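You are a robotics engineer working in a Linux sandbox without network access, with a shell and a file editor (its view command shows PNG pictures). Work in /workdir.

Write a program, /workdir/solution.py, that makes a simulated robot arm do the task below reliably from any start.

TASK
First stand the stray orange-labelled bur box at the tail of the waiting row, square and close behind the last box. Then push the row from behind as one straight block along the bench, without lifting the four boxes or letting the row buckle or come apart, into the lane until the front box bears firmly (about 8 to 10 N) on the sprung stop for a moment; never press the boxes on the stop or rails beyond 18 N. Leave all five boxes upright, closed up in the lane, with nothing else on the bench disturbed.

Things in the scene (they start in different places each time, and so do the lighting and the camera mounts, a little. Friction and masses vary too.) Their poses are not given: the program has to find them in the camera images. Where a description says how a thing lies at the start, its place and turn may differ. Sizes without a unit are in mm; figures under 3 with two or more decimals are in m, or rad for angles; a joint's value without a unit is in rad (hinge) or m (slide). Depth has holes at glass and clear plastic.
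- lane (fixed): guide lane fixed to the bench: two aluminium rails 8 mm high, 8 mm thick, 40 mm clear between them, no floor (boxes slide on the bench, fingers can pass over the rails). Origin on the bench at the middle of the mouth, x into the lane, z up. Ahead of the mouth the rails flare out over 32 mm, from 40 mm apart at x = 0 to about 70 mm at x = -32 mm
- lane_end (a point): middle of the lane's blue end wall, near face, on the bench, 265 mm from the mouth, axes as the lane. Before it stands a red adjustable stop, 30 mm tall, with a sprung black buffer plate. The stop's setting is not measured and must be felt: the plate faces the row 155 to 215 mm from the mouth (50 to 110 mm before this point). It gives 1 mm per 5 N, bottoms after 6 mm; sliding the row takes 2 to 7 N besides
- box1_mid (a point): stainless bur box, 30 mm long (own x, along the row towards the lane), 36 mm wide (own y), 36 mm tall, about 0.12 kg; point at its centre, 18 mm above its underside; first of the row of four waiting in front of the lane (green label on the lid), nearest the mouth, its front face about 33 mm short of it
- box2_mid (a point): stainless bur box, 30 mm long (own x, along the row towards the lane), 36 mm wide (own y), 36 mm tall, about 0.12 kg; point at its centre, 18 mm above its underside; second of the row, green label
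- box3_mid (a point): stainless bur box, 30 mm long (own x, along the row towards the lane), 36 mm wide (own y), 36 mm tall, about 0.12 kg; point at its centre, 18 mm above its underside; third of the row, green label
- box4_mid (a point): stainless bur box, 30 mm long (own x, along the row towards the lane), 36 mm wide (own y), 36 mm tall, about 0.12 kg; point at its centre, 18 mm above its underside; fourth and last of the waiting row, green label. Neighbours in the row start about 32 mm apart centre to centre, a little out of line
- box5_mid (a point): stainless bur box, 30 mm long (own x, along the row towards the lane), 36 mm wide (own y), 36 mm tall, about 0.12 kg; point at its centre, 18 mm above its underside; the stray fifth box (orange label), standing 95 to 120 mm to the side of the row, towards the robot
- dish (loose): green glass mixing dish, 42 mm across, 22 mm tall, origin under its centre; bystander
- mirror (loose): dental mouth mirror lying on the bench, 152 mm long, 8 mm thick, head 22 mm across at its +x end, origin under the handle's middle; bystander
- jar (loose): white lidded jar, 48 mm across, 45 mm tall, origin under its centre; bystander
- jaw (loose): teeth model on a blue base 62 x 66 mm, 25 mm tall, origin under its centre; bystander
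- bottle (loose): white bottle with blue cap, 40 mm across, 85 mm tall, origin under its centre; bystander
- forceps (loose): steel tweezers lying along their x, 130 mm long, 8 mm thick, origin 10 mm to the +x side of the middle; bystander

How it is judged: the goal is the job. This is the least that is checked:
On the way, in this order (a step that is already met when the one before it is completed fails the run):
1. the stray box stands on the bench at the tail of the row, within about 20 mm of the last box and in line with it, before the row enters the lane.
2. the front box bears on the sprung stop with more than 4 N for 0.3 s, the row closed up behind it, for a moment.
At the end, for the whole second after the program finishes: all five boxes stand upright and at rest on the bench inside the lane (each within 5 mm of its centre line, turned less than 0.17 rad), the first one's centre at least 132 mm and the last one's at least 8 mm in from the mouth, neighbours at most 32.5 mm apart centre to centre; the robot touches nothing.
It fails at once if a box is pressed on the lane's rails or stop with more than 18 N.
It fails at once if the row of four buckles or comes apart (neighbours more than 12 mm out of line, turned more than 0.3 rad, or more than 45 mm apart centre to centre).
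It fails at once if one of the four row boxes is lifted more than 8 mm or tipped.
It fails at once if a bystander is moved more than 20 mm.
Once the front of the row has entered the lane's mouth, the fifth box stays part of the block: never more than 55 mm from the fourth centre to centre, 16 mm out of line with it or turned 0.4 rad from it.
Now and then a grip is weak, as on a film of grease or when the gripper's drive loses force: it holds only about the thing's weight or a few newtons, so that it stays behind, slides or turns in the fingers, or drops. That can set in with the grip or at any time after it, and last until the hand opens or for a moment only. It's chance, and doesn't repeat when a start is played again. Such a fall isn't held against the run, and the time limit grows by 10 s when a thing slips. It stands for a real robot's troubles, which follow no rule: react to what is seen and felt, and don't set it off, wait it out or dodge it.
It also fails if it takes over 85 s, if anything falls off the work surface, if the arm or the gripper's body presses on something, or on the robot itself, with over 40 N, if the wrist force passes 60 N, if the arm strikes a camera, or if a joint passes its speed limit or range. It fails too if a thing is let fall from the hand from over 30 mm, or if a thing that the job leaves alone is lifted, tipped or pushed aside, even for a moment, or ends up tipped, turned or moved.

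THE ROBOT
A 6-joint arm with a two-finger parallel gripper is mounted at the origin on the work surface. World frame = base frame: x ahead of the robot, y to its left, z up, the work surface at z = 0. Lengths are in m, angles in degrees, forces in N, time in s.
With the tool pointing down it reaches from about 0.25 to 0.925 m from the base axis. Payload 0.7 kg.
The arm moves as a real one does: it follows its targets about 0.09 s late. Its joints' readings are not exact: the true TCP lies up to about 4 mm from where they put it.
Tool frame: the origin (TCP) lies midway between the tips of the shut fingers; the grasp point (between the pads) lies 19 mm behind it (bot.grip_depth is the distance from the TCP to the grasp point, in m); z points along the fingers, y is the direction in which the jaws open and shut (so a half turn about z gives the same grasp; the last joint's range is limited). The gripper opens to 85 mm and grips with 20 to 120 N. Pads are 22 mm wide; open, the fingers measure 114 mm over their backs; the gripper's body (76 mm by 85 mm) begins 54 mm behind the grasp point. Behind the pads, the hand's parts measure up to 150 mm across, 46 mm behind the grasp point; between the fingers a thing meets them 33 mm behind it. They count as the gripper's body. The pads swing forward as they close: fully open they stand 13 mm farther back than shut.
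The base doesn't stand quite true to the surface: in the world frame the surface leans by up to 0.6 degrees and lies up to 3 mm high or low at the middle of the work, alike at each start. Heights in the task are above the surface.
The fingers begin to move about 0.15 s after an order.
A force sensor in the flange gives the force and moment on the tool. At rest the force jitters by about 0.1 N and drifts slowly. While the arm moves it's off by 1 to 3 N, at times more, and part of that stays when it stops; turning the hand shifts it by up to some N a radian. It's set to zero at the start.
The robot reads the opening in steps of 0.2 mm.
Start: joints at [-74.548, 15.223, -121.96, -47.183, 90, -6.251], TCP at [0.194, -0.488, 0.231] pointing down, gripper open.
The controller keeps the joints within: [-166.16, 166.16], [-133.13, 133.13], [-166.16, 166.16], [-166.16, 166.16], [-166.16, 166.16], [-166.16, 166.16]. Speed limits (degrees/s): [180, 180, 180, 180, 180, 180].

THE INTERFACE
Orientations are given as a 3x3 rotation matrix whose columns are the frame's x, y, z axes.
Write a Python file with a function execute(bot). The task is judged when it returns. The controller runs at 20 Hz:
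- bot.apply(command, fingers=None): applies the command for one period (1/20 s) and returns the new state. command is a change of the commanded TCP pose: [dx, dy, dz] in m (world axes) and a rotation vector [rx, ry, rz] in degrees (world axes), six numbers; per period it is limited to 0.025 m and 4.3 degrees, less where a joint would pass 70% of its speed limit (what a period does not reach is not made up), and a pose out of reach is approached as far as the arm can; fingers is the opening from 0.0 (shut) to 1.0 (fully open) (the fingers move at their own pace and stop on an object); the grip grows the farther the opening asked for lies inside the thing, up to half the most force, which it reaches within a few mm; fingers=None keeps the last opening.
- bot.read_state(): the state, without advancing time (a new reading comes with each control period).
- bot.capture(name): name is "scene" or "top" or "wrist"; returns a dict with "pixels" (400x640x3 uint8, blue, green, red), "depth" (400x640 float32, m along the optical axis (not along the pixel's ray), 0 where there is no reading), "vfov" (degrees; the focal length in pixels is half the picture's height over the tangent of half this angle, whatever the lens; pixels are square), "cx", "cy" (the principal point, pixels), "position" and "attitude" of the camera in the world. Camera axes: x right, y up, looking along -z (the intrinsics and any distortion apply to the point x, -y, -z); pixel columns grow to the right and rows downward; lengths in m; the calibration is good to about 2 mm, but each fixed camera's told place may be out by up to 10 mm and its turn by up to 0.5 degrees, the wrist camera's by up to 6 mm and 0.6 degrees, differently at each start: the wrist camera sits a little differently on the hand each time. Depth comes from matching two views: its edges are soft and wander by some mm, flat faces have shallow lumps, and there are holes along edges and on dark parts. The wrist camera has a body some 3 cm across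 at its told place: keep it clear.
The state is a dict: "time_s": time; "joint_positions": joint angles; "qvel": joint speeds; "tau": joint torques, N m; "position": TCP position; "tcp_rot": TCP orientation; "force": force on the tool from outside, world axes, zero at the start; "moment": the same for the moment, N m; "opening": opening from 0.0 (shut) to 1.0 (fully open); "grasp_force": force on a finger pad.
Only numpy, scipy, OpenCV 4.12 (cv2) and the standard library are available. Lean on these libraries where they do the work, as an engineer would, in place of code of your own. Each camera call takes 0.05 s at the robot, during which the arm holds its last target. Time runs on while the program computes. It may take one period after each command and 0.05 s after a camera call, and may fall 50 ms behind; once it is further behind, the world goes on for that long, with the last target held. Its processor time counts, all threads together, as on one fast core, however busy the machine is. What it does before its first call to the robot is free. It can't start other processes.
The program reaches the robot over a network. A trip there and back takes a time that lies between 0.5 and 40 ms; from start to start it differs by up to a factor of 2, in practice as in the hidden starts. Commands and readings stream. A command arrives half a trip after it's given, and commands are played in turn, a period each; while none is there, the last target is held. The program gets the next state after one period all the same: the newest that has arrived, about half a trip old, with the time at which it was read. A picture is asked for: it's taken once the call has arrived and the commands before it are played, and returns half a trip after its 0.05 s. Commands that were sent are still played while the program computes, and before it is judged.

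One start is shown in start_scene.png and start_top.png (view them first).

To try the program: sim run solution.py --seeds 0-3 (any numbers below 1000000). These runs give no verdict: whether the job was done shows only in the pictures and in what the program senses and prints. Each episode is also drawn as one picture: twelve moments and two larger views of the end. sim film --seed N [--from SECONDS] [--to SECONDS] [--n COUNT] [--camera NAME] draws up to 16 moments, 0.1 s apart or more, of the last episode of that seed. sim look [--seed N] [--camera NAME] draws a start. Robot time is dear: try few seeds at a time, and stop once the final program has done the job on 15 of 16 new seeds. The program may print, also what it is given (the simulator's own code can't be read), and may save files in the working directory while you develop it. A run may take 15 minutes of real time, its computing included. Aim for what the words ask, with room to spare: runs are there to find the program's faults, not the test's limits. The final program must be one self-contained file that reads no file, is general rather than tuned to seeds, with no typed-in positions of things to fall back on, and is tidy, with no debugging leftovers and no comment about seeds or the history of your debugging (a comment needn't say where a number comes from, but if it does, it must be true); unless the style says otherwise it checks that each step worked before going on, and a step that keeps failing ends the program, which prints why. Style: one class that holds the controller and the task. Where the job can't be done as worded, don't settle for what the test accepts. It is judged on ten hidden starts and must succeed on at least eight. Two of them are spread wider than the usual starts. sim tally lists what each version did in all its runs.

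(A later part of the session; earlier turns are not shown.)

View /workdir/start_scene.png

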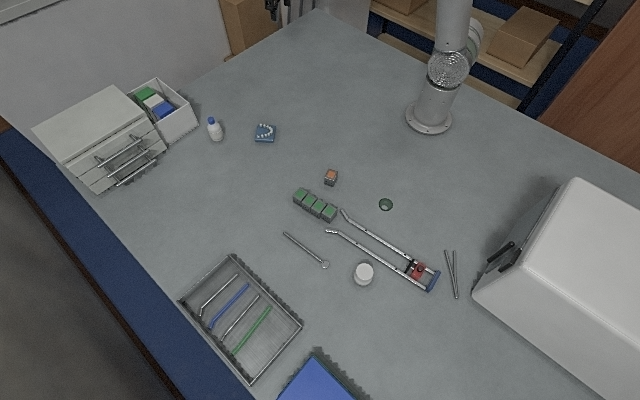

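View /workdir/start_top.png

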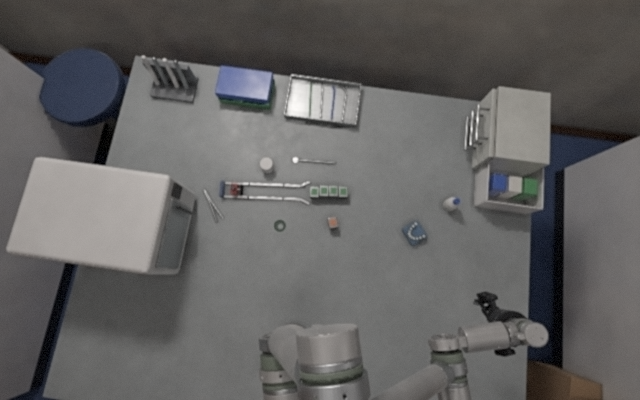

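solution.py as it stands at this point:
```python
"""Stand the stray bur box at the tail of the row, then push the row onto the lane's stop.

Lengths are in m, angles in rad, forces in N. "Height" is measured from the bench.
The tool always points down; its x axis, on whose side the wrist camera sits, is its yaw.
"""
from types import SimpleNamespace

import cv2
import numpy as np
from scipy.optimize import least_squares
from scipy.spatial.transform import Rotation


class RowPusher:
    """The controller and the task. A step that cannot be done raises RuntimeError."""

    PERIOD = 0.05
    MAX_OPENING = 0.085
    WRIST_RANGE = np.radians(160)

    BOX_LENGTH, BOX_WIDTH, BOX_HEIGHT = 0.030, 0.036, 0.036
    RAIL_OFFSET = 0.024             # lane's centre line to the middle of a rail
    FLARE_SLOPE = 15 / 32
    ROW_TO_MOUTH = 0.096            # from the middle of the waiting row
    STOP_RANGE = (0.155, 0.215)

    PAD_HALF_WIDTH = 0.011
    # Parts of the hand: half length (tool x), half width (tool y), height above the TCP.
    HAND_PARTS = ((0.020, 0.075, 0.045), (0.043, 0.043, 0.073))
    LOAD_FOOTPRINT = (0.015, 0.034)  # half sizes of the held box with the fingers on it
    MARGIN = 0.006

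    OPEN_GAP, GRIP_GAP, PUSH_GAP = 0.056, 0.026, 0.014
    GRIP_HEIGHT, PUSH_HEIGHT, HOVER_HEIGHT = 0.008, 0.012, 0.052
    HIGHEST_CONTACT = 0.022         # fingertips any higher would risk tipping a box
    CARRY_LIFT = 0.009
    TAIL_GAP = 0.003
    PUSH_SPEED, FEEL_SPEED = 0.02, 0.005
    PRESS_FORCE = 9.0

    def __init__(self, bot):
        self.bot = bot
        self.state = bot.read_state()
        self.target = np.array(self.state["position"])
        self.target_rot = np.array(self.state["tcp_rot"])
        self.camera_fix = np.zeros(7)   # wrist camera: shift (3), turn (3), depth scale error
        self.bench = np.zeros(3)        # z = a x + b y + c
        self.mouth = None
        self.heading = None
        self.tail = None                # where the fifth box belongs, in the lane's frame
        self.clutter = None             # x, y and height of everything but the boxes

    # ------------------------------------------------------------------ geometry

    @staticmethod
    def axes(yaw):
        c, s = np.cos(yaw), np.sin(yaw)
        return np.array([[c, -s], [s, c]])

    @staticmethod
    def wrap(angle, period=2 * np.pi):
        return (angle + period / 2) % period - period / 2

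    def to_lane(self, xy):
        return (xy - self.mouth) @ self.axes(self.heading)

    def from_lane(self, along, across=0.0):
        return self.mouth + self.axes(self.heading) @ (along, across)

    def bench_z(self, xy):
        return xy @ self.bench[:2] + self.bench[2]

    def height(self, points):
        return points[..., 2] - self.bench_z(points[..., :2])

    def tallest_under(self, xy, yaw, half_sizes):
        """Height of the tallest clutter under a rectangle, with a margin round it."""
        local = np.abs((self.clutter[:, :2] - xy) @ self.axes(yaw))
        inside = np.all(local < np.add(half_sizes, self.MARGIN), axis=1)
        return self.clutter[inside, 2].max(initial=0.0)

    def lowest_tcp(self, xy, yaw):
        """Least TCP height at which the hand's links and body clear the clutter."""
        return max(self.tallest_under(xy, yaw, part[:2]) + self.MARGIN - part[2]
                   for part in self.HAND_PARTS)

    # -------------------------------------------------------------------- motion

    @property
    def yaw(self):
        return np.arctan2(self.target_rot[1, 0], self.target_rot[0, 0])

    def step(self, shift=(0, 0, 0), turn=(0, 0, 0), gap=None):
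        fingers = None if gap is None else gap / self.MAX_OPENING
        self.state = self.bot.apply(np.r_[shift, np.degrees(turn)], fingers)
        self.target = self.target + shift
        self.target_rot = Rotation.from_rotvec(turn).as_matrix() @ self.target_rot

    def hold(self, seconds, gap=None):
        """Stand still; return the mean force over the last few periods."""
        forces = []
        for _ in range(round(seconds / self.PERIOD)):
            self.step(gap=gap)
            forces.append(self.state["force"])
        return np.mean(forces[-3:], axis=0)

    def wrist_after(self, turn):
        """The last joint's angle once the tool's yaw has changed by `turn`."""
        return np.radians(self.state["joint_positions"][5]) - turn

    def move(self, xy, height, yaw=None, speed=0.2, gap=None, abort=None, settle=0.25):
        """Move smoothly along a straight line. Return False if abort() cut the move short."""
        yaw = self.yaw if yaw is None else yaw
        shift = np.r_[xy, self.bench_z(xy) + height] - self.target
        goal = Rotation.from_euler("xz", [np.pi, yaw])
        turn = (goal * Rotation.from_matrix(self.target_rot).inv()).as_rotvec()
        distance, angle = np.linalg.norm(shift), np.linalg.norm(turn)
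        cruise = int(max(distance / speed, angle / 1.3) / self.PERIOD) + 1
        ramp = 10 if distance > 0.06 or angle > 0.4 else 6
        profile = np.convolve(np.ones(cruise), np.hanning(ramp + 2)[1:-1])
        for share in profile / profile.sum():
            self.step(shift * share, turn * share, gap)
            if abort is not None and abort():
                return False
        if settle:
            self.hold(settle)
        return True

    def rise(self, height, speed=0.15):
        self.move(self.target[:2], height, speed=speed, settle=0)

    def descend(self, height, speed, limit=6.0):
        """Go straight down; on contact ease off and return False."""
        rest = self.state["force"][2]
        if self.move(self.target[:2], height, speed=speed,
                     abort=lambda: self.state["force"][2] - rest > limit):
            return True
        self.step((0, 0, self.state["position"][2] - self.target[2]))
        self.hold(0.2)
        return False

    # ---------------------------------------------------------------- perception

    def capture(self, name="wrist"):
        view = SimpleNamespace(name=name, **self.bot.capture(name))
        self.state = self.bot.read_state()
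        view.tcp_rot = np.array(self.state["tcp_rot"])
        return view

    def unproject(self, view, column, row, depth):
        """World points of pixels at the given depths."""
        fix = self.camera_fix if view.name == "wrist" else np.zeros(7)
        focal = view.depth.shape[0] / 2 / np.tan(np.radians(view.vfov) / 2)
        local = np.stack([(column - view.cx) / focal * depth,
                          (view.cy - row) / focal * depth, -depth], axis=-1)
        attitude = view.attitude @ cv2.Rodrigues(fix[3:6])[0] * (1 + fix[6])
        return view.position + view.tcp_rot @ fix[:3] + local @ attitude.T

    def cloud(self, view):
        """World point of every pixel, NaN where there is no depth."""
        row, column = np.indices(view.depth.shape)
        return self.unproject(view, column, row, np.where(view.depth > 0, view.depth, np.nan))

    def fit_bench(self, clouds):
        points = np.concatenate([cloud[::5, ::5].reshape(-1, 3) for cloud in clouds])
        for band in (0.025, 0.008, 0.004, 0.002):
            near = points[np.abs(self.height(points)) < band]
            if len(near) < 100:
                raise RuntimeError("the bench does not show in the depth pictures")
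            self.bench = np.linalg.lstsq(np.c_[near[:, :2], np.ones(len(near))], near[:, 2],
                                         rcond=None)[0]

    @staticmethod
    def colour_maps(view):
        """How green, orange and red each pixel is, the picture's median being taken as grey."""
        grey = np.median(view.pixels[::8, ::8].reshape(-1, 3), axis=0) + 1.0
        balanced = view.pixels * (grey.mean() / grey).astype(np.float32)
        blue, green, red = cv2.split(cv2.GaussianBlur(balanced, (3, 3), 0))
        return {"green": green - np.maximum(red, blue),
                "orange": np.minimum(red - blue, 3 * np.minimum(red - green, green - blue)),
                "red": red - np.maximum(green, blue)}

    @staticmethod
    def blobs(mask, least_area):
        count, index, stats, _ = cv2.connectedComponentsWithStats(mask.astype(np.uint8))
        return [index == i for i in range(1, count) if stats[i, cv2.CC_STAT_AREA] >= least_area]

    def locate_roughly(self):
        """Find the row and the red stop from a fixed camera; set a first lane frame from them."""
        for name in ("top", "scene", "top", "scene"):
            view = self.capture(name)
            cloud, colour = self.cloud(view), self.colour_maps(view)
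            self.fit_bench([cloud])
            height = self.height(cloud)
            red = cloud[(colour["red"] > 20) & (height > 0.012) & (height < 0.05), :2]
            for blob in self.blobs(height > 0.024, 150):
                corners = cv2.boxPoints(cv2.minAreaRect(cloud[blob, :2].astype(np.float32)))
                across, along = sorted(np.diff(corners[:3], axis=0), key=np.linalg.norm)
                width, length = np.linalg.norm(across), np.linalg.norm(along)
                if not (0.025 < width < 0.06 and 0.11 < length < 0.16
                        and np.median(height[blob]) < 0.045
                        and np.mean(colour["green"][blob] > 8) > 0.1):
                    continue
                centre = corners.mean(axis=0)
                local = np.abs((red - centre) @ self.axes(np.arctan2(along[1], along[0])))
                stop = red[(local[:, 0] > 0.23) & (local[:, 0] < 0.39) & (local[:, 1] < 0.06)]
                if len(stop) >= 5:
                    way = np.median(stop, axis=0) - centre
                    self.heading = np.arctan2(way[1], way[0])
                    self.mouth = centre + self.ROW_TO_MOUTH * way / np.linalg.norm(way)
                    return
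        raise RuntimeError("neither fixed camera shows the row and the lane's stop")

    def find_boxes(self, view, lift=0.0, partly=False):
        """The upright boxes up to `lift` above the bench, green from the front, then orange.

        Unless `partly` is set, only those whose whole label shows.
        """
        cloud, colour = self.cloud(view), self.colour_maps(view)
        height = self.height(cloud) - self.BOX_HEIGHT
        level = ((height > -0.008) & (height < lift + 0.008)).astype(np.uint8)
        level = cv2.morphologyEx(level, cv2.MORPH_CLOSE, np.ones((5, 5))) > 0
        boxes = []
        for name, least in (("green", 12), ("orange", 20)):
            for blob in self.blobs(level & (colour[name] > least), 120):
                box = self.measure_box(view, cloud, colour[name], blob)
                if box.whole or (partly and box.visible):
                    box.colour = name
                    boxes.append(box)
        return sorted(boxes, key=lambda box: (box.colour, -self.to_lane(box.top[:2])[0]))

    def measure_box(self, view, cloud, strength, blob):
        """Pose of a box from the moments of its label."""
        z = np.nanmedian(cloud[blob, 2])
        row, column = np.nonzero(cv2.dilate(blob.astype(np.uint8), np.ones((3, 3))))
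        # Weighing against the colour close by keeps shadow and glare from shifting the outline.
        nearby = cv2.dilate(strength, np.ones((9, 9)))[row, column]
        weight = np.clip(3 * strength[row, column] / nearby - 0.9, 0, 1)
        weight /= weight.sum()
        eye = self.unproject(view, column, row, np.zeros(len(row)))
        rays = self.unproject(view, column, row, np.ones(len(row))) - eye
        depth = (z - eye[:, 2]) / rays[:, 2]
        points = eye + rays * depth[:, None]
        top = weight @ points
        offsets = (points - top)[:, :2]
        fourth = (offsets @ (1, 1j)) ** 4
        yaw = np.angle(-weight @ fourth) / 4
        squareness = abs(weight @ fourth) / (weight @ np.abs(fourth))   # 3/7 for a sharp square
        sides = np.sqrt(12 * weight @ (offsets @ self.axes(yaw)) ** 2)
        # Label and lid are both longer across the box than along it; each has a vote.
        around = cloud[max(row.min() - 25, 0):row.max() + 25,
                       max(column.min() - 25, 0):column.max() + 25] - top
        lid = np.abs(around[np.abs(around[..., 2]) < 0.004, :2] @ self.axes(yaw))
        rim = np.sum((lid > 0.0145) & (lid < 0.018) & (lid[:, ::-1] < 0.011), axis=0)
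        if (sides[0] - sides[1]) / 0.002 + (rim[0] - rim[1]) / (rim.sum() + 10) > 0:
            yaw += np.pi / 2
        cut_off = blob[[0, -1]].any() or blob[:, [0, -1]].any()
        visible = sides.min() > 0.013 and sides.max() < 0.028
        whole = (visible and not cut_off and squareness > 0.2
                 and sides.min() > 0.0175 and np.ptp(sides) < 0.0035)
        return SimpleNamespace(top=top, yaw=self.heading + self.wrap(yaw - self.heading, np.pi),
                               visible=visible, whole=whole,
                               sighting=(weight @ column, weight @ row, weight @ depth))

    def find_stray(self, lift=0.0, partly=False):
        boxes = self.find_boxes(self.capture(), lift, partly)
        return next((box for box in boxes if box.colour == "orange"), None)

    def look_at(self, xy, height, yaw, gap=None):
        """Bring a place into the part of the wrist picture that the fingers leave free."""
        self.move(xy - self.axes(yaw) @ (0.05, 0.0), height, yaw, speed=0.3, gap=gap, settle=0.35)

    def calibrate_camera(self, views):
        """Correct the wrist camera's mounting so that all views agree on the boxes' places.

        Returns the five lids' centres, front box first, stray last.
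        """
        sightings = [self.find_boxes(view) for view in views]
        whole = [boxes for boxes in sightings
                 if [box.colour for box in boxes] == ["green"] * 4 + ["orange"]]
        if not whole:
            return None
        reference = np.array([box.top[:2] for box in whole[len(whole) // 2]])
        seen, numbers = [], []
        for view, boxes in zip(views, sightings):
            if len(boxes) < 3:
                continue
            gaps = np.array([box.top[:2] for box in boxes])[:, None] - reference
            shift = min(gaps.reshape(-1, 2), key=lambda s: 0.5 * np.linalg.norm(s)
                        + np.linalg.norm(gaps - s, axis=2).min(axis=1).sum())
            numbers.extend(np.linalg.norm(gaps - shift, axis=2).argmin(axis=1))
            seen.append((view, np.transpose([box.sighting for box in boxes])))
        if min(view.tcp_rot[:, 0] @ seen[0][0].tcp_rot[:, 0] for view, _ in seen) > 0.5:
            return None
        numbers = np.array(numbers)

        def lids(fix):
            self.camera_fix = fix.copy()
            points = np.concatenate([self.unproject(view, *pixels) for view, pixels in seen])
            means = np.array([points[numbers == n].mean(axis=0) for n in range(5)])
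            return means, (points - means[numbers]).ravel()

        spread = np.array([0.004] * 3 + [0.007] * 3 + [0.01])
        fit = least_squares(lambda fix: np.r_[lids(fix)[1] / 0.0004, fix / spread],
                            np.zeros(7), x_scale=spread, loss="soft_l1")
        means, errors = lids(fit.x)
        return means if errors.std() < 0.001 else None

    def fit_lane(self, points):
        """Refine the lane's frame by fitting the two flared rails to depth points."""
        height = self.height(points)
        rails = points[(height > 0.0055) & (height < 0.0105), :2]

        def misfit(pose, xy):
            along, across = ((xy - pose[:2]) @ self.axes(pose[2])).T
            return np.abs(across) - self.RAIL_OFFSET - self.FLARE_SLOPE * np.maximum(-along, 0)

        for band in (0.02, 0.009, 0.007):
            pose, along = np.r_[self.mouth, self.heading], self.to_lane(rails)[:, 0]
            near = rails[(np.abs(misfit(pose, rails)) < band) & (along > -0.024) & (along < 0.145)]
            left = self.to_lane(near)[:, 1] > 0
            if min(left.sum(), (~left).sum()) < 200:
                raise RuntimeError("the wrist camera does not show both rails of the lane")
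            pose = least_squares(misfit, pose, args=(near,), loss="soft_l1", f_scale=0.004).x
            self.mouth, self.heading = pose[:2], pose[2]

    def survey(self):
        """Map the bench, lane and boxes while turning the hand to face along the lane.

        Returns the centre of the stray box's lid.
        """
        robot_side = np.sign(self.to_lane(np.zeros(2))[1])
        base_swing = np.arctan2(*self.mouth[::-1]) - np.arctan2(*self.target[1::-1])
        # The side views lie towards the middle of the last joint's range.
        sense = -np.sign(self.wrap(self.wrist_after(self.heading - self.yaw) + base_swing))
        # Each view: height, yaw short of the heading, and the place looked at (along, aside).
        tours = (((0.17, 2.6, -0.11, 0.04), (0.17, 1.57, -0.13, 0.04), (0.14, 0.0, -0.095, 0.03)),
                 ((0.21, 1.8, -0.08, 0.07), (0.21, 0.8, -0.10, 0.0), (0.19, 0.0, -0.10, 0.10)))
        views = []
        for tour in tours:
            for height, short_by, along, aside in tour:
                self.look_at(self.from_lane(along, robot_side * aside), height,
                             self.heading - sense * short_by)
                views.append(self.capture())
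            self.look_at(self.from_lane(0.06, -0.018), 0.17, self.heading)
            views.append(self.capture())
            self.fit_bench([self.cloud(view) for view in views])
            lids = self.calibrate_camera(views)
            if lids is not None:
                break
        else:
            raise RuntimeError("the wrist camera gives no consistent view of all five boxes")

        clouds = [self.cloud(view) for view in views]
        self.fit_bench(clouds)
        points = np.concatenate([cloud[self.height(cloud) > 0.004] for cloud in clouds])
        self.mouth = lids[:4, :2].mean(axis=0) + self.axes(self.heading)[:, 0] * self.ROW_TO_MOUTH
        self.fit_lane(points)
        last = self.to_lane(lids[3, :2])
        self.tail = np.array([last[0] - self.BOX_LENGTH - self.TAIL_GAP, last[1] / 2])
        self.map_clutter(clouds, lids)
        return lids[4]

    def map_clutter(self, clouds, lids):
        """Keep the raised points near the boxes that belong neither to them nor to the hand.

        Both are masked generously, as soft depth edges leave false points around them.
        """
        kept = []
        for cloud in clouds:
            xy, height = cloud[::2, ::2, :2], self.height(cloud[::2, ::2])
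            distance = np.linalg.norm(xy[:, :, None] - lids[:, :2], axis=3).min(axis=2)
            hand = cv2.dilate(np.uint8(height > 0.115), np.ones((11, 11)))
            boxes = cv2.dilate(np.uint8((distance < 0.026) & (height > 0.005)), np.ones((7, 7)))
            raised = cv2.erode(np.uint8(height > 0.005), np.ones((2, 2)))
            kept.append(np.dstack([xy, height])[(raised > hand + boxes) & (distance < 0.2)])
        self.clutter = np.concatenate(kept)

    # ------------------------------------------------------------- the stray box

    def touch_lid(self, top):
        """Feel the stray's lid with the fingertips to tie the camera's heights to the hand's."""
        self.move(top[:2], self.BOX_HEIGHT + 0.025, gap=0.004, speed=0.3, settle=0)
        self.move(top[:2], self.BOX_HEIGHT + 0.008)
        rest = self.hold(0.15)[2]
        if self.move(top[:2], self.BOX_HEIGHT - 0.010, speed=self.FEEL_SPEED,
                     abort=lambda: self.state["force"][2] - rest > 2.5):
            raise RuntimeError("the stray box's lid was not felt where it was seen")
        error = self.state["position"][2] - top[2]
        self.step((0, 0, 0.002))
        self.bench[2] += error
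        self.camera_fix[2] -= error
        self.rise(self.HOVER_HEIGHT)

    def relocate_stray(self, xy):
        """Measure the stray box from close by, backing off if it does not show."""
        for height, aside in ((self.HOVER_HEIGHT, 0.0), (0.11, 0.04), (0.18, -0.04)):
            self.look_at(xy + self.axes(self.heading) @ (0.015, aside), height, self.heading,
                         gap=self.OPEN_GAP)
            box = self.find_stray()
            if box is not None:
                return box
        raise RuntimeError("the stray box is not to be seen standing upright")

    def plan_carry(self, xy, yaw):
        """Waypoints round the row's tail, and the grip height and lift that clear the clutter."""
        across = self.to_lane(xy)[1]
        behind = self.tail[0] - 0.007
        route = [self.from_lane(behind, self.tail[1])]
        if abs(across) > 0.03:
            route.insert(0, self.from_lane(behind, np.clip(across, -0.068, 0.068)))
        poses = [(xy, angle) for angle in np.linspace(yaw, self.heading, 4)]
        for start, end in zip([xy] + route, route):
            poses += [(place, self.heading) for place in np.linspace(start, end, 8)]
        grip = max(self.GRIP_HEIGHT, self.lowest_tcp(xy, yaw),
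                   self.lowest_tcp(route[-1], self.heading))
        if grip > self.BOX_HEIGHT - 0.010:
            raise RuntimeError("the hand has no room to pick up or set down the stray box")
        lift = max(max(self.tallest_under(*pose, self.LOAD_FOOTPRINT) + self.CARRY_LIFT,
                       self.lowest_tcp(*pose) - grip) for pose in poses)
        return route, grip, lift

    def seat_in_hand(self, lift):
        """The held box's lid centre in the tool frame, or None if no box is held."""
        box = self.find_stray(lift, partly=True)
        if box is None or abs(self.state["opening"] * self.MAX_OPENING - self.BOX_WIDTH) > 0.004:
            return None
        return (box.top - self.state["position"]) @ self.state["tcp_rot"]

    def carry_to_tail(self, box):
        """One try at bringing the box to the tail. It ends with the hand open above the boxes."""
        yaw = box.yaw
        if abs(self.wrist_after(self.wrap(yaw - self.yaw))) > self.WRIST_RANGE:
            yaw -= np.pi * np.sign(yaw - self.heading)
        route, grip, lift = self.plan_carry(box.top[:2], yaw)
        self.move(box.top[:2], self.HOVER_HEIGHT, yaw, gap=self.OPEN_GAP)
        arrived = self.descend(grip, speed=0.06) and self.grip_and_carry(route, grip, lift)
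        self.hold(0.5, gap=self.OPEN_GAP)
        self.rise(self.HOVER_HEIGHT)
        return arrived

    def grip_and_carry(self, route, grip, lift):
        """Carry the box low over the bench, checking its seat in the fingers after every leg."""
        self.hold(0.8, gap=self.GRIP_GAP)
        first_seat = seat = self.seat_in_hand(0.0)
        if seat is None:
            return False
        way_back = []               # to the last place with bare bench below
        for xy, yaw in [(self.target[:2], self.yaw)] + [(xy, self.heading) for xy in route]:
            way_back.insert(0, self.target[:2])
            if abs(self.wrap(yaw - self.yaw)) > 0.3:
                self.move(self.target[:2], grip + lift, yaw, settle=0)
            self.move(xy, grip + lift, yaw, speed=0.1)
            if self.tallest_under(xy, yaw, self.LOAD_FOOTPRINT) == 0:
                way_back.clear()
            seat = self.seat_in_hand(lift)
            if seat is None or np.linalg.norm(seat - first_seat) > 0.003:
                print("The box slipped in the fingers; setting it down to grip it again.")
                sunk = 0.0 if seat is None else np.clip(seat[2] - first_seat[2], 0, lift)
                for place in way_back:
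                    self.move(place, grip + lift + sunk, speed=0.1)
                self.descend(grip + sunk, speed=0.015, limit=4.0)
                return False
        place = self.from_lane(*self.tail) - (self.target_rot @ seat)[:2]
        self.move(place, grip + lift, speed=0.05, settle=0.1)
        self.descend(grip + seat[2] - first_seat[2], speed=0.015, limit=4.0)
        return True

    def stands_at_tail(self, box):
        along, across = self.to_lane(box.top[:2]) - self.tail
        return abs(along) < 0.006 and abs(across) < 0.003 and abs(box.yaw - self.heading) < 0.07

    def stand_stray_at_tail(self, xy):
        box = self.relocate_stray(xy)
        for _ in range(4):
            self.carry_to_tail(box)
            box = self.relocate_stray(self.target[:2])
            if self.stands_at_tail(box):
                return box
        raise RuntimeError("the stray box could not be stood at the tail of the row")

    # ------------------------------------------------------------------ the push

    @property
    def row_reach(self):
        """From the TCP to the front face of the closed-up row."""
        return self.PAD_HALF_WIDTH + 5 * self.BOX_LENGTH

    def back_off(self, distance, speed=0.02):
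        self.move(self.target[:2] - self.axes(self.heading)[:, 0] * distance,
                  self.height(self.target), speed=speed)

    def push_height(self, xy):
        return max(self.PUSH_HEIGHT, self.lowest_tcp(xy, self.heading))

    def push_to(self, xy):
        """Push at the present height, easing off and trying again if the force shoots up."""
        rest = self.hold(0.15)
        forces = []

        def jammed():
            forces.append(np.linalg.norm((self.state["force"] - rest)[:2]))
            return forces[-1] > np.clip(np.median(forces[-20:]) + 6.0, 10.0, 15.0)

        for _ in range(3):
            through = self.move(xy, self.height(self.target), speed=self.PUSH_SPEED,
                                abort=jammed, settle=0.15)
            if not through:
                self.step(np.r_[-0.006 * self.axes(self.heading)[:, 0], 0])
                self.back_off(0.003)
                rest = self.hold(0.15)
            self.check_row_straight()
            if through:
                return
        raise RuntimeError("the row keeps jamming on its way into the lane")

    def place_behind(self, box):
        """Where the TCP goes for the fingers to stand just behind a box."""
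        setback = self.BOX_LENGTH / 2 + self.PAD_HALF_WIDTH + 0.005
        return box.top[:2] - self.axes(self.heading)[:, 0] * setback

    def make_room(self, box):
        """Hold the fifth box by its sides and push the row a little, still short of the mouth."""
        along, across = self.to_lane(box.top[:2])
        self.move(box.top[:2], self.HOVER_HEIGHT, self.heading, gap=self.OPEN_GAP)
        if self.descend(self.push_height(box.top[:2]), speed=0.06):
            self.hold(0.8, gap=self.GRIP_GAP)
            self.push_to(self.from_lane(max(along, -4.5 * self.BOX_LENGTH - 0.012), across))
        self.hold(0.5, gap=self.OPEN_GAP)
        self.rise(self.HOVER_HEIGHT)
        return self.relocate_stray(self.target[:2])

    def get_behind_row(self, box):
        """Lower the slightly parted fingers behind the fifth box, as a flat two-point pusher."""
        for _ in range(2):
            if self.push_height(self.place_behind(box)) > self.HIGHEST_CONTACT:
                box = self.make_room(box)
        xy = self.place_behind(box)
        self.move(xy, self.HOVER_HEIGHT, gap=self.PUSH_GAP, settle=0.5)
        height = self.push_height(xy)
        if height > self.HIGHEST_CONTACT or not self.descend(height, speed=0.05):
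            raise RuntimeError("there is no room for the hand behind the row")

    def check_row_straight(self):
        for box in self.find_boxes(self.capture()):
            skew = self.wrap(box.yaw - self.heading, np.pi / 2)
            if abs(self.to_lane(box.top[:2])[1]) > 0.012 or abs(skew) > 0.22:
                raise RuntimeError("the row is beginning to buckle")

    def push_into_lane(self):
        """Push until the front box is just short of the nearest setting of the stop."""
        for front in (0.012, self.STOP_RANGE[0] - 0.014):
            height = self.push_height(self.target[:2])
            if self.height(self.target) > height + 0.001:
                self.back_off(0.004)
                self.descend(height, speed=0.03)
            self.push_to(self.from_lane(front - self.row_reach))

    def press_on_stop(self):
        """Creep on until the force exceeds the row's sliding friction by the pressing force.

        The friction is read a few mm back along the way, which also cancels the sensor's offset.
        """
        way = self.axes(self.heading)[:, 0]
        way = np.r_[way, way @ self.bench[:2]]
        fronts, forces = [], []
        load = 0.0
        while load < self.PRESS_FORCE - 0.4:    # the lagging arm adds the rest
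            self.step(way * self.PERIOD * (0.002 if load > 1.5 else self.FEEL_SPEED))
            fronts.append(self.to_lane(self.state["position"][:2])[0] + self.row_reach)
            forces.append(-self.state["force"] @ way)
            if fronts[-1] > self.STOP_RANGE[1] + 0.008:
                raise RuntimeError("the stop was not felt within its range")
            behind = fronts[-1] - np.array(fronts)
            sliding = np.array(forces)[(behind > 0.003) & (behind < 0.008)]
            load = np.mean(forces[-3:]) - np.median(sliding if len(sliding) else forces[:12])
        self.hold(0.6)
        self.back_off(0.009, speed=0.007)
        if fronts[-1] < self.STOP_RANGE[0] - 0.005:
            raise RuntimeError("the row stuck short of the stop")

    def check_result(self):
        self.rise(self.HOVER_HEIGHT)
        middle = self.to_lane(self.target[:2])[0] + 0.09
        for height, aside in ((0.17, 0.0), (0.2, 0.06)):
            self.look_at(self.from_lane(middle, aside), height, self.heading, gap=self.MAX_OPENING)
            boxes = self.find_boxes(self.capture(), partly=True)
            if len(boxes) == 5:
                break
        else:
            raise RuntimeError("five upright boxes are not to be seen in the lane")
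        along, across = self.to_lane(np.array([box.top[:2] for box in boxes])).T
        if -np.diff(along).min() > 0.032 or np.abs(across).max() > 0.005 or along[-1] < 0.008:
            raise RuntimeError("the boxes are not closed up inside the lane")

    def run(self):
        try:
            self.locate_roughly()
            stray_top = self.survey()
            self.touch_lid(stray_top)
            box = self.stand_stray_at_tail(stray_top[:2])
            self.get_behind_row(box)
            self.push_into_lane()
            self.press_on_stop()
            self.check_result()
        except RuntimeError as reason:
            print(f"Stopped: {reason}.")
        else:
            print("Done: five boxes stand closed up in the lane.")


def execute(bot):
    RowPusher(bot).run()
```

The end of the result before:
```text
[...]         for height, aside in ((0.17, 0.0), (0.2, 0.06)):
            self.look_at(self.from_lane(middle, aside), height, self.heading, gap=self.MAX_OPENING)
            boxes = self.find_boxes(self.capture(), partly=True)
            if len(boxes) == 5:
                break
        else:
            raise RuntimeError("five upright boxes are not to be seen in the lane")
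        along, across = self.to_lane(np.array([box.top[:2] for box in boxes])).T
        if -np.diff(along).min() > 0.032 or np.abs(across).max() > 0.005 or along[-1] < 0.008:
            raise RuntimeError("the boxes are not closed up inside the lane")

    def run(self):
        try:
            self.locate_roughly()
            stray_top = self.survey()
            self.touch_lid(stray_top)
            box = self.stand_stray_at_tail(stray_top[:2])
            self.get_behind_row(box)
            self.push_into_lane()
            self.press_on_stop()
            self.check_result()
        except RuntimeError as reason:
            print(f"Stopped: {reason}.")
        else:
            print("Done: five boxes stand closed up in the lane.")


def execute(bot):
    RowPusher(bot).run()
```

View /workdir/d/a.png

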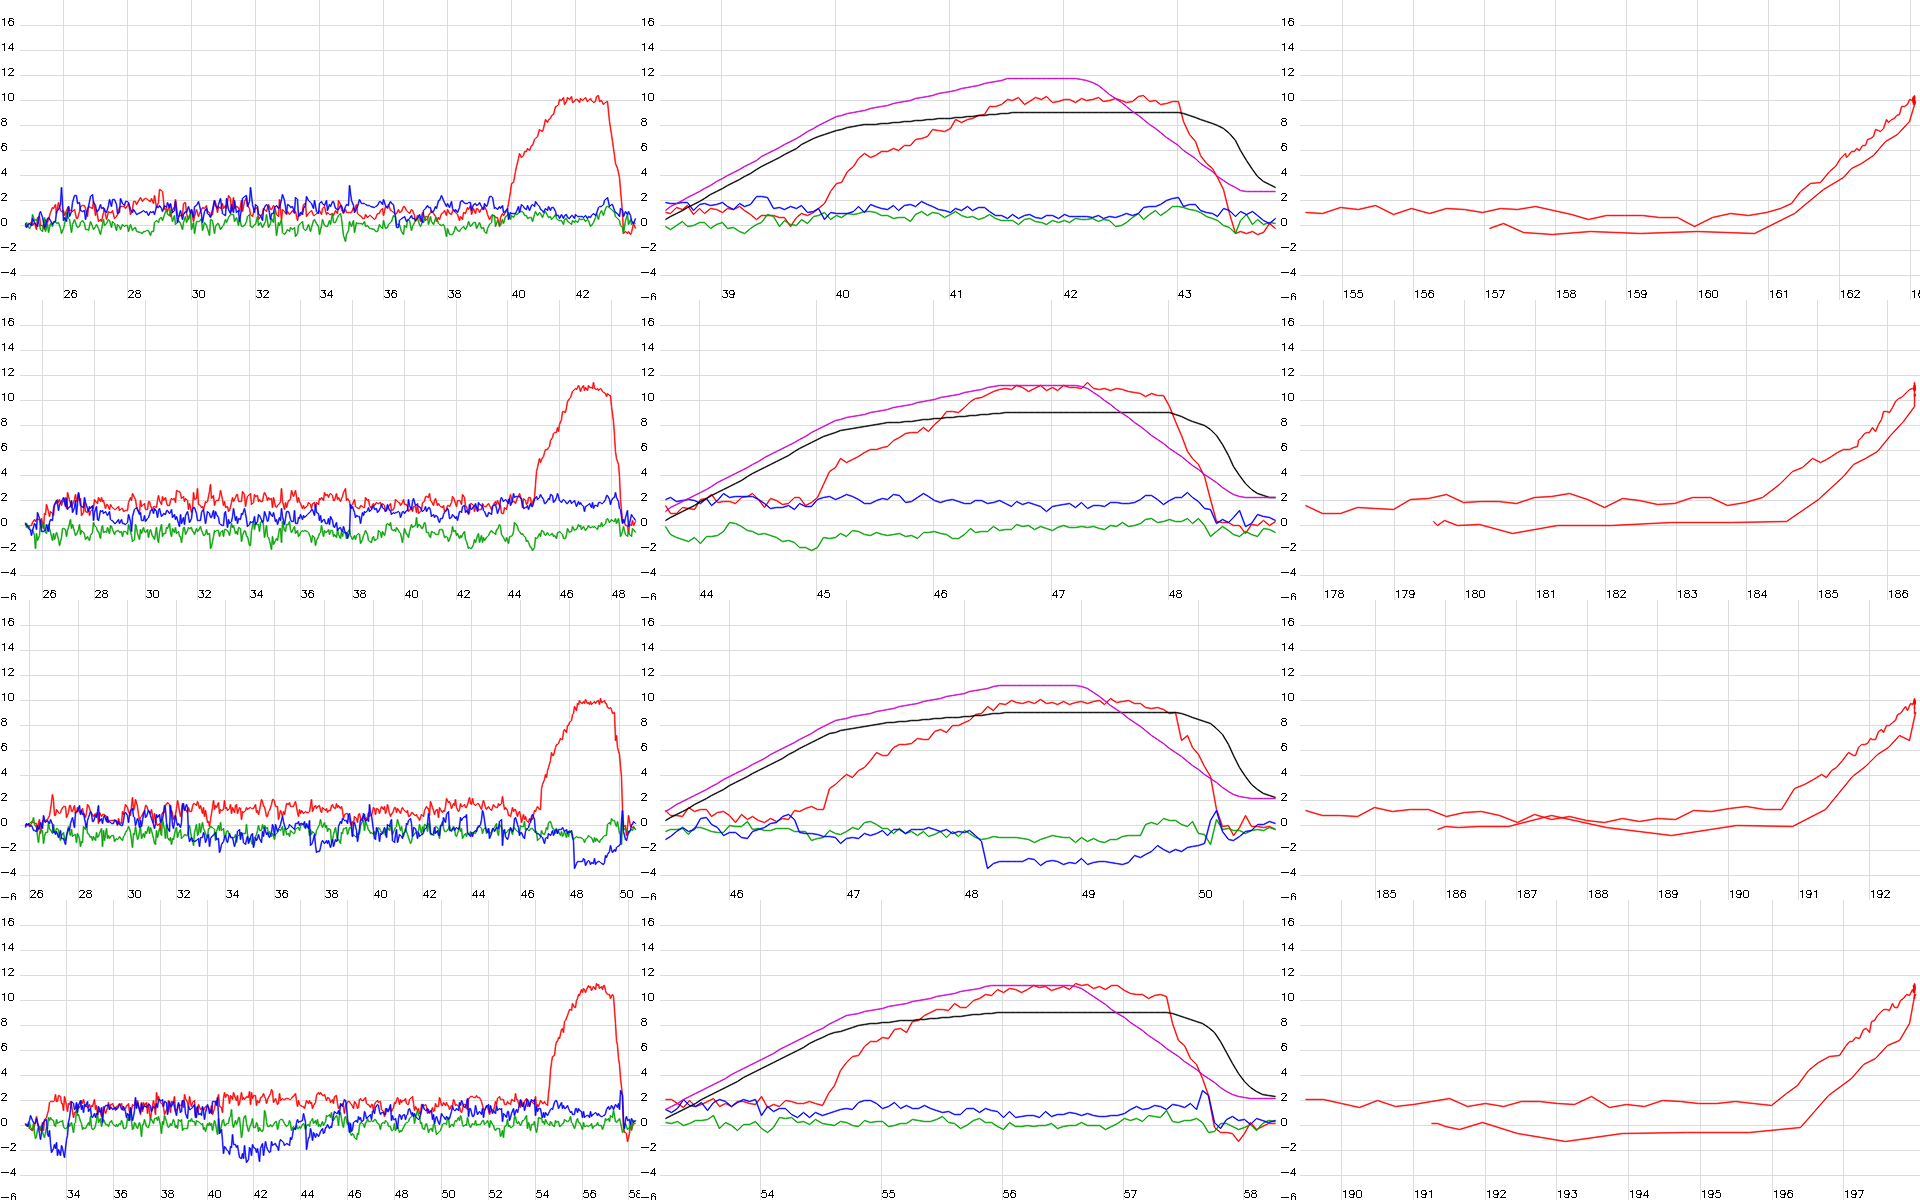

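```bash
cd /workdir; python3 - <<'E'
s=open('solution.py').read()
def rep(a,b):
    global s
    assert s.count(a)==1,a
    s=s.replace(a,b)
rep("self.BOX_HEIGHT + 0.008)","self.BOX_HEIGHT + 0.010)")
rep("        arrived = self.descend(grip, speed=0.06) and self.grip_and_carry(route, grip, lift)\n","        if self.descend(grip, speed=0.06):\n            self.grip_and_carry(route, grip, lift)\n")
rep("        return arrived\n","")
rep("        if seat is None:\n            return False\n",'        if seat is None:\n            print("The fingers did not close on the box; trying again.")\n            return\n')
rep("limit=4.0)\n                return False\n","limit=4.0)\n                return\n")
rep("limit=4.0)\n        return True\n","limit=4.0)\n")
rep('''            load = np.mean(forces[-3:]) - np.median(sliding if len(sliding) else forces[:12])
        self.hold(0.6)
''','''            friction = np.median(sliding if len(sliding) else forces[:12])
            load = np.mean(forces[-3:]) - friction
        load = -self.hold(0.6) @ way - friction
''')
rep('''short of the stop")
''','''short of the stop")
        print(f"Pressed the stop with {load:.1f} N, {fronts[-1] * 1e3:.0f} mm from the mouth.")
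''')
rep('''        if -np.diff(along).min() > 0.032 or np.abs(across).max() > 0.005 or along[-1] < 0.008:
            raise RuntimeError("the boxes are not closed up inside the lane")
''','''        pitch, offset = -np.diff(along).min(), np.abs(across).max()
        if pitch > 0.032 or offset > 0.005 or along[-1] < 0.008:
            raise RuntimeError("the boxes are not closed up inside the lane")
        print(f"Done: five boxes stand in the lane, at most {pitch * 1e3:.1f} mm centre to centre "
              f"and {offset * 1e3:.1f} mm off its centre line.")
''')
rep('''        else:
            print("Done: five boxes stand closed up in the lane.")
''',"")
open('solution.py','w').write(s)
E
md5sum solution.py; sim run solution.py --seeds 100-103; sim run solution.py --seeds 104-107
```

```text
0437912987a66c23ee953267231b1c19  solution.py
seed 100: ran (58.97 s, 0.25 s of it while the program computed)
  peaks (forces smoothed over 0.04 s; joint_speed as a share of its limit): {'wrist_N': 10.71, 'joint_speed': 0.45}
  printed:
    Pressed the stop with 9.4 N, 216 mm from the mouth.
    Done: five boxes stand in the lane, at most 30.0 mm centre to centre and 0.9 mm off its centre line.
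seed 101: ran (50.86 s, 0.23 s of it while the program computed)
  peaks (forces smoothed over 0.04 s; joint_speed as a share of its limit): {'wrist_N': 10.71, 'joint_speed': 0.46}
  printed:
    Pressed the stop with 9.2 N, 175 mm from the mouth.
    Done: five boxes stand in the lane, at most 29.9 mm centre to centre and 1.0 mm off its centre line.
seed 102: ran (60.16 s, 0.28 s of it while the program computed)
  peaks (forces smoothed over 0.04 s; joint_speed as a share of its limit): {'wrist_N': 10.93, 'joint_speed': 0.45}
  printed:
    The box slipped in the fingers; setting it down to grip it again.
    Pressed the stop with 9.5 N, 198 mm from the mouth.
    Done: five boxes stand in the lane, at most 29.9 mm centre to centre and 2.0 mm off its centre line.
seed 103: ran (56.96 s, 0.26 s of it while the program computed)
  peaks (forces smoothed over 0.04 s; joint_speed as a share of its limit): {'wrist_N': 9.99, 'joint_speed': 0.45}
  printed:
    Pressed the stop with 9.4 N, 208 mm from the mouth.
    Done: five boxes stand in the lane, at most 30.0 mm centre to centre and 1.7 mm off its centre line.
seed 100 drawn, picture: /workdir/pics/film_19_100.png
seed 101 drawn, picture: /workdir/pics/film_19_101.png
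seed 102 drawn, picture: /workdir/pics/film_19_102.png
seed 103 drawn, picture: /workdir/pics/film_19_103.png
4 run
seed 104: ran (51.97 s, 0.25 s of it while the program computed)
  peaks (forces smoothed over 0.04 s; joint_speed as a share of its limit): {'wrist_N': 10.14, 'joint_speed': 0.46}
  printed:
    Pressed the stop with 9.2 N, 180 mm from the mouth.
    Done: five boxes stand in the lane, at most 29.9 mm centre to centre and 2.0 mm off its centre line.
seed 105: ran (52.36 s, 0.23 s of it while the program computed)
  peaks (forces smoothed over 0.04 s; joint_speed as a share of its limit): {'wrist_N': 10.35, 'joint_speed': 0.45}
  printed:
    Pressed the stop with 9.4 N, 180 mm from the mouth.
    Done: five boxes stand in the lane, at most 29.9 mm centre to centre and 1.1 mm off its centre line.
seed 106: ran (60.28 s, 0.27 s of it while the program computed)
  peaks (forces smoothed over 0.04 s; joint_speed as a share of its limit): {'wrist_N': 10.18, 'joint_speed': 0.45}
  printed:
    Pressed the stop with 9.2 N, 215 mm from the mouth.
    Done: five boxes stand in the lane, at most 30.0 mm centre to centre and 1.7 mm off its centre line.
seed 107: ran (52.48 s, 0.27 s of it while the program computed)
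  peaks (forces smoothed over 0.04 s; joint_speed as a share of its limit): {'wrist_N': 10.29, 'joint_speed': 0.45}
  printed:
    Pressed the stop with 9.4 N, 187 mm from the mouth.
    Done: five boxes stand in the lane, at most 30.1 mm centre to centre and 1.9 mm off its centre line.
seed 104 drawn, picture: /workdir/pics/film_23_104.png
seed 105 drawn, picture: /workdir/pics/film_23_105.png
seed 106 drawn, picture: /workdir/pics/film_23_106.png
seed 107 drawn, picture: /workdir/pics/film_23_107.png
4 run
```

View /workdir/pics/film_19_102.png

```bash
cd /workdir; md5sum solution.py; sim run solution.py --seeds 108-111; sim run solution.py --seeds 112-115; sim tally
```

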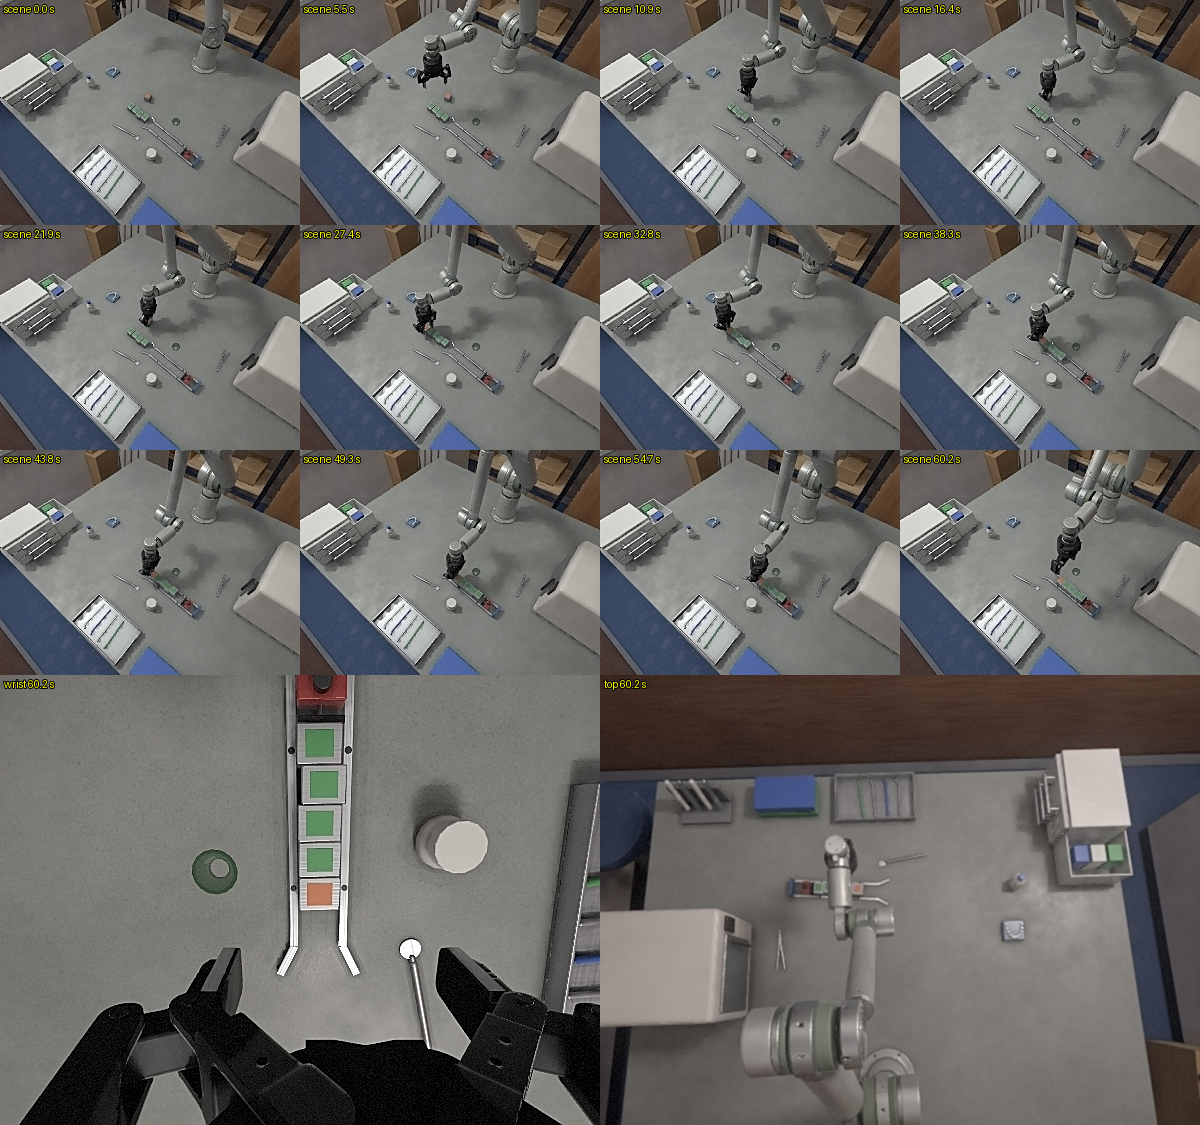

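```text
0437912987a66c23ee953267231b1c19  solution.py
seed 108: ran (48.97 s, 0.25 s of it while the program computed)
  peaks (forces smoothed over 0.04 s; joint_speed as a share of its limit): {'wrist_N': 10.3, 'joint_speed': 0.45}
  printed:
    Pressed the stop with 9.4 N, 172 mm from the mouth.
    Done: five boxes stand in the lane, at most 30.0 mm centre to centre and 1.6 mm off its centre line.
seed 109: ran (54.03 s, 0.24 s of it while the program computed)
  peaks (forces smoothed over 0.04 s; joint_speed as a share of its limit): {'wrist_N': 10.07, 'joint_speed': 0.46}
  printed:
    Pressed the stop with 9.1 N, 193 mm from the mouth.
    Done: five boxes stand in the lane, at most 29.9 mm centre to centre and 1.7 mm off its centre line.
seed 110: ran (50.58 s, 0.22 s of it while the program computed)
  peaks (forces smoothed over 0.04 s; joint_speed as a share of its limit): {'wrist_N': 10.62, 'joint_speed': 0.45}
  printed:
    Pressed the stop with 9.1 N, 172 mm from the mouth.
    Done: five boxes stand in the lane, at most 30.0 mm centre to centre and 2.0 mm off its centre line.
seed 111: ran (56.85 s, 0.26 s of it while the program computed)
  peaks (forces smoothed over 0.04 s; joint_speed as a share of its limit): {'wrist_N': 10.86, 'joint_speed': 0.45}
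  printed:
    Pressed the stop with 9.1 N, 203 mm from the mouth.
    Done: five boxes stand in the lane, at most 30.0 mm centre to centre and 1.8 mm off its centre line.
seed 108 drawn, picture: /workdir/pics/film_27_108.png
seed 109 drawn, picture: /workdir/pics/film_27_109.png
seed 110 drawn, picture: /workdir/pics/film_27_110.png
seed 111 drawn, picture: /workdir/pics/film_27_111.png
4 run
seed 112: ran (47.97 s, 0.25 s of it while the program computed)
  peaks (forces smoothed over 0.04 s; joint_speed as a share of its limit): {'wrist_N': 10.82, 'joint_speed': 0.45}
  printed:
    Pressed the stop with 9.0 N, 162 mm from the mouth.
    Done: five boxes stand in the lane, at most 30.0 mm centre to centre and 1.9 mm off its centre line.
seed 113: ran (52.13 s, 0.28 s of it while the program computed)
  peaks (forces smoothed over 0.04 s; joint_speed as a share of its limit): {'wrist_N': 10.27, 'joint_speed': 0.45}
  printed:
    Pressed the stop with 9.0 N, 185 mm from the mouth.
    Done: five boxes stand in the lane, at most 29.9 mm centre to centre and 1.3 mm off its centre line.
seed 114: ran (53.48 s, 0.27 s of it while the program computed)
  peaks (forces smoothed over 0.04 s; joint_speed as a share of its limit): {'wrist_N': 9.38, 'joint_speed': 0.44}
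  printed:
    Pressed the stop with 9.0 N, 194 mm from the mouth.
    Done: five boxes stand in the lane, at most 30.0 mm centre to centre and 2.0 mm off its centre line.
seed 115: ran (45.33 s, 0.26 s of it while the program computed)
  peaks (forces smoothed over 0.04 s; joint_speed as a share of its limit): {'wrist_N': 10.71, 'joint_speed': 0.46}
  printed:
    Pressed the stop with 9.6 N, 157 mm from the mouth.
    Done: five boxes stand in the lane, at most 30.1 mm centre to centre and 2.1 mm off its centre line.
seed 112 drawn, picture: /workdir/pics/film_31_112.png
seed 113 drawn, picture: /workdir/pics/film_31_113.png
seed 114 drawn, picture: /workdir/pics/film_31_114.png
seed 115 drawn, picture: /workdir/pics/film_31_115.png
4 run
version 1, p0.py: 1 runs, on seeds 0; peak wrist force 0 N, highest fall 0 mm, largest shift of a thing to be left alone 0 mm
version 2, p1.py: 3 runs, on seeds 1-3; peak wrist force 1 N, highest fall 0 mm, largest shift of a thing to be left alone 0 mm
version 3, dev.py: 2 runs, on seeds 0-1; peak wrist force 10 N, highest fall 0 mm, largest shift of a thing to be left alone 0 mm
version 4, dev.py: 3 runs, on seeds 11,17,25; peak wrist force 11 N, highest fall 0 mm, largest shift of a thing to be left alone 0 mm
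version 5, dev.py: 1 runs, on seeds 31; peak wrist force 10 N, highest fall 0 mm, largest shift of a thing to be left alone 0 mm
version 6, dev.py: 1 runs, on seeds 32; peak wrist force 1 N, highest fall 0 mm, largest shift of a thing to be left alone 0 mm
version 7, dev.py: 4 runs, on seeds 32-35; peak wrist force 10 N, highest fall 0 mm, largest shift of a thing to be left alone 0 mm
version 8, solution.py as it stands: 16 runs, on seeds 100-115; peak wrist force 11 N, highest fall 0 mm, largest shift of a thing to be left alone 0 mm
```

```bash
cd /workdir; md5sum solution.py; grep -nE "open\(|pickle|seed|^import|^from" solution.py; python3 -c "
import cv2,glob,numpy as np
I=[cv2.resize(cv2.imread(glob.glob('pics/film_*_%d.png'%s)[0])[675:,:600],(480,360)) for s in range(100,116)]
cv2.imwrite('d/a.png',np.vstack([np.hstack(I[k:k+4]) for k in range(0,16,4)]))"
```

View /workdir/d/a.png

```text
0437912987a66c23ee953267231b1c19  solution.py
6:from types import SimpleNamespace
8:import cv2
9:import numpy as np
10:from scipy.optimize import least_squares
11:from scipy.spatial.transform import Rotation
```

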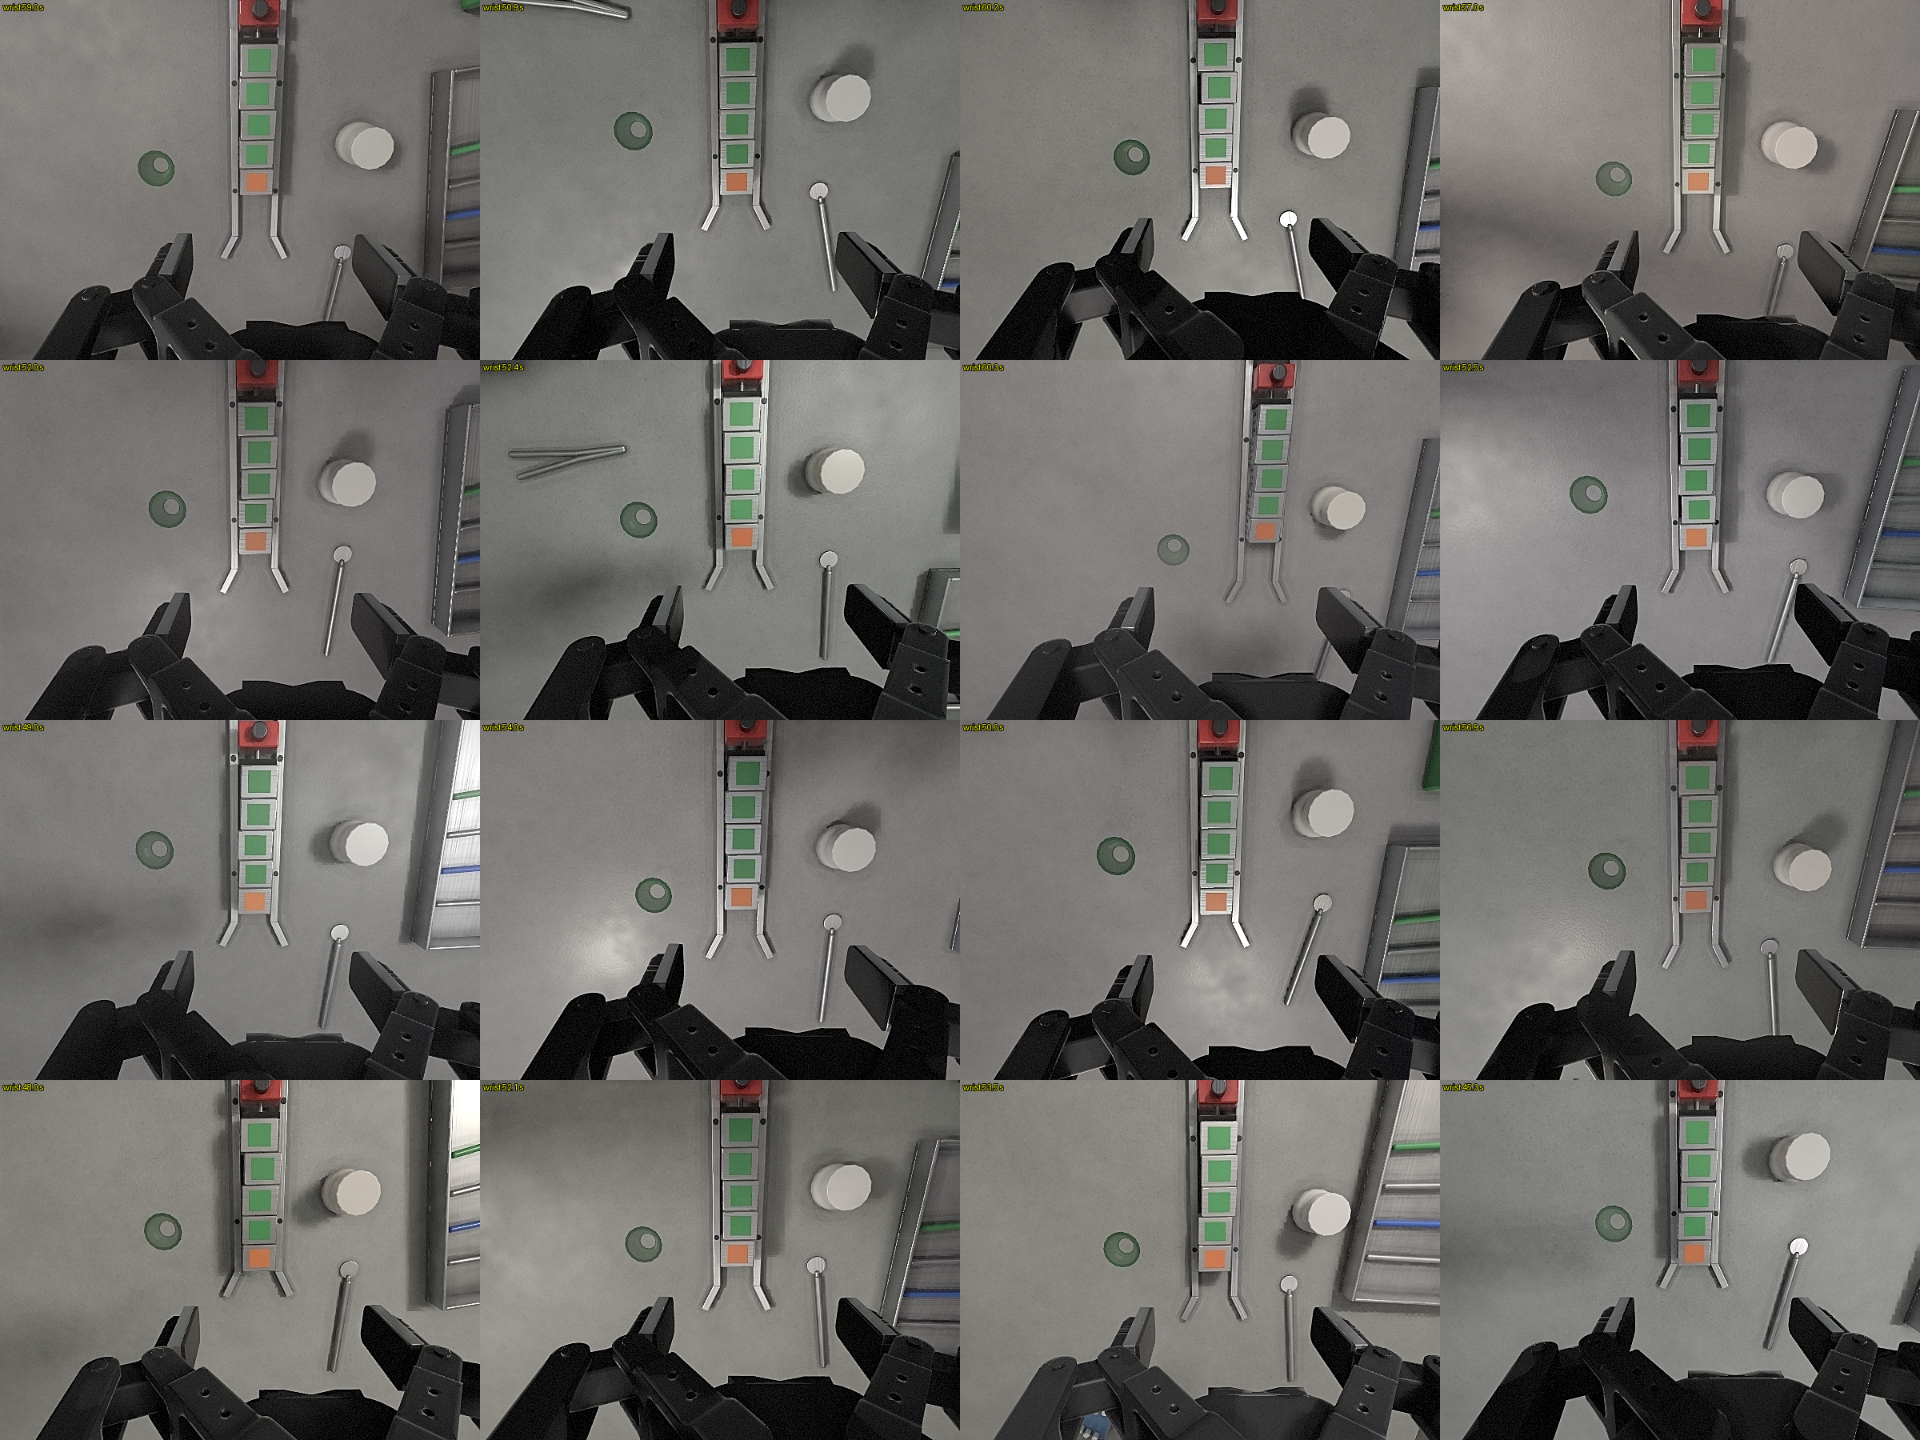

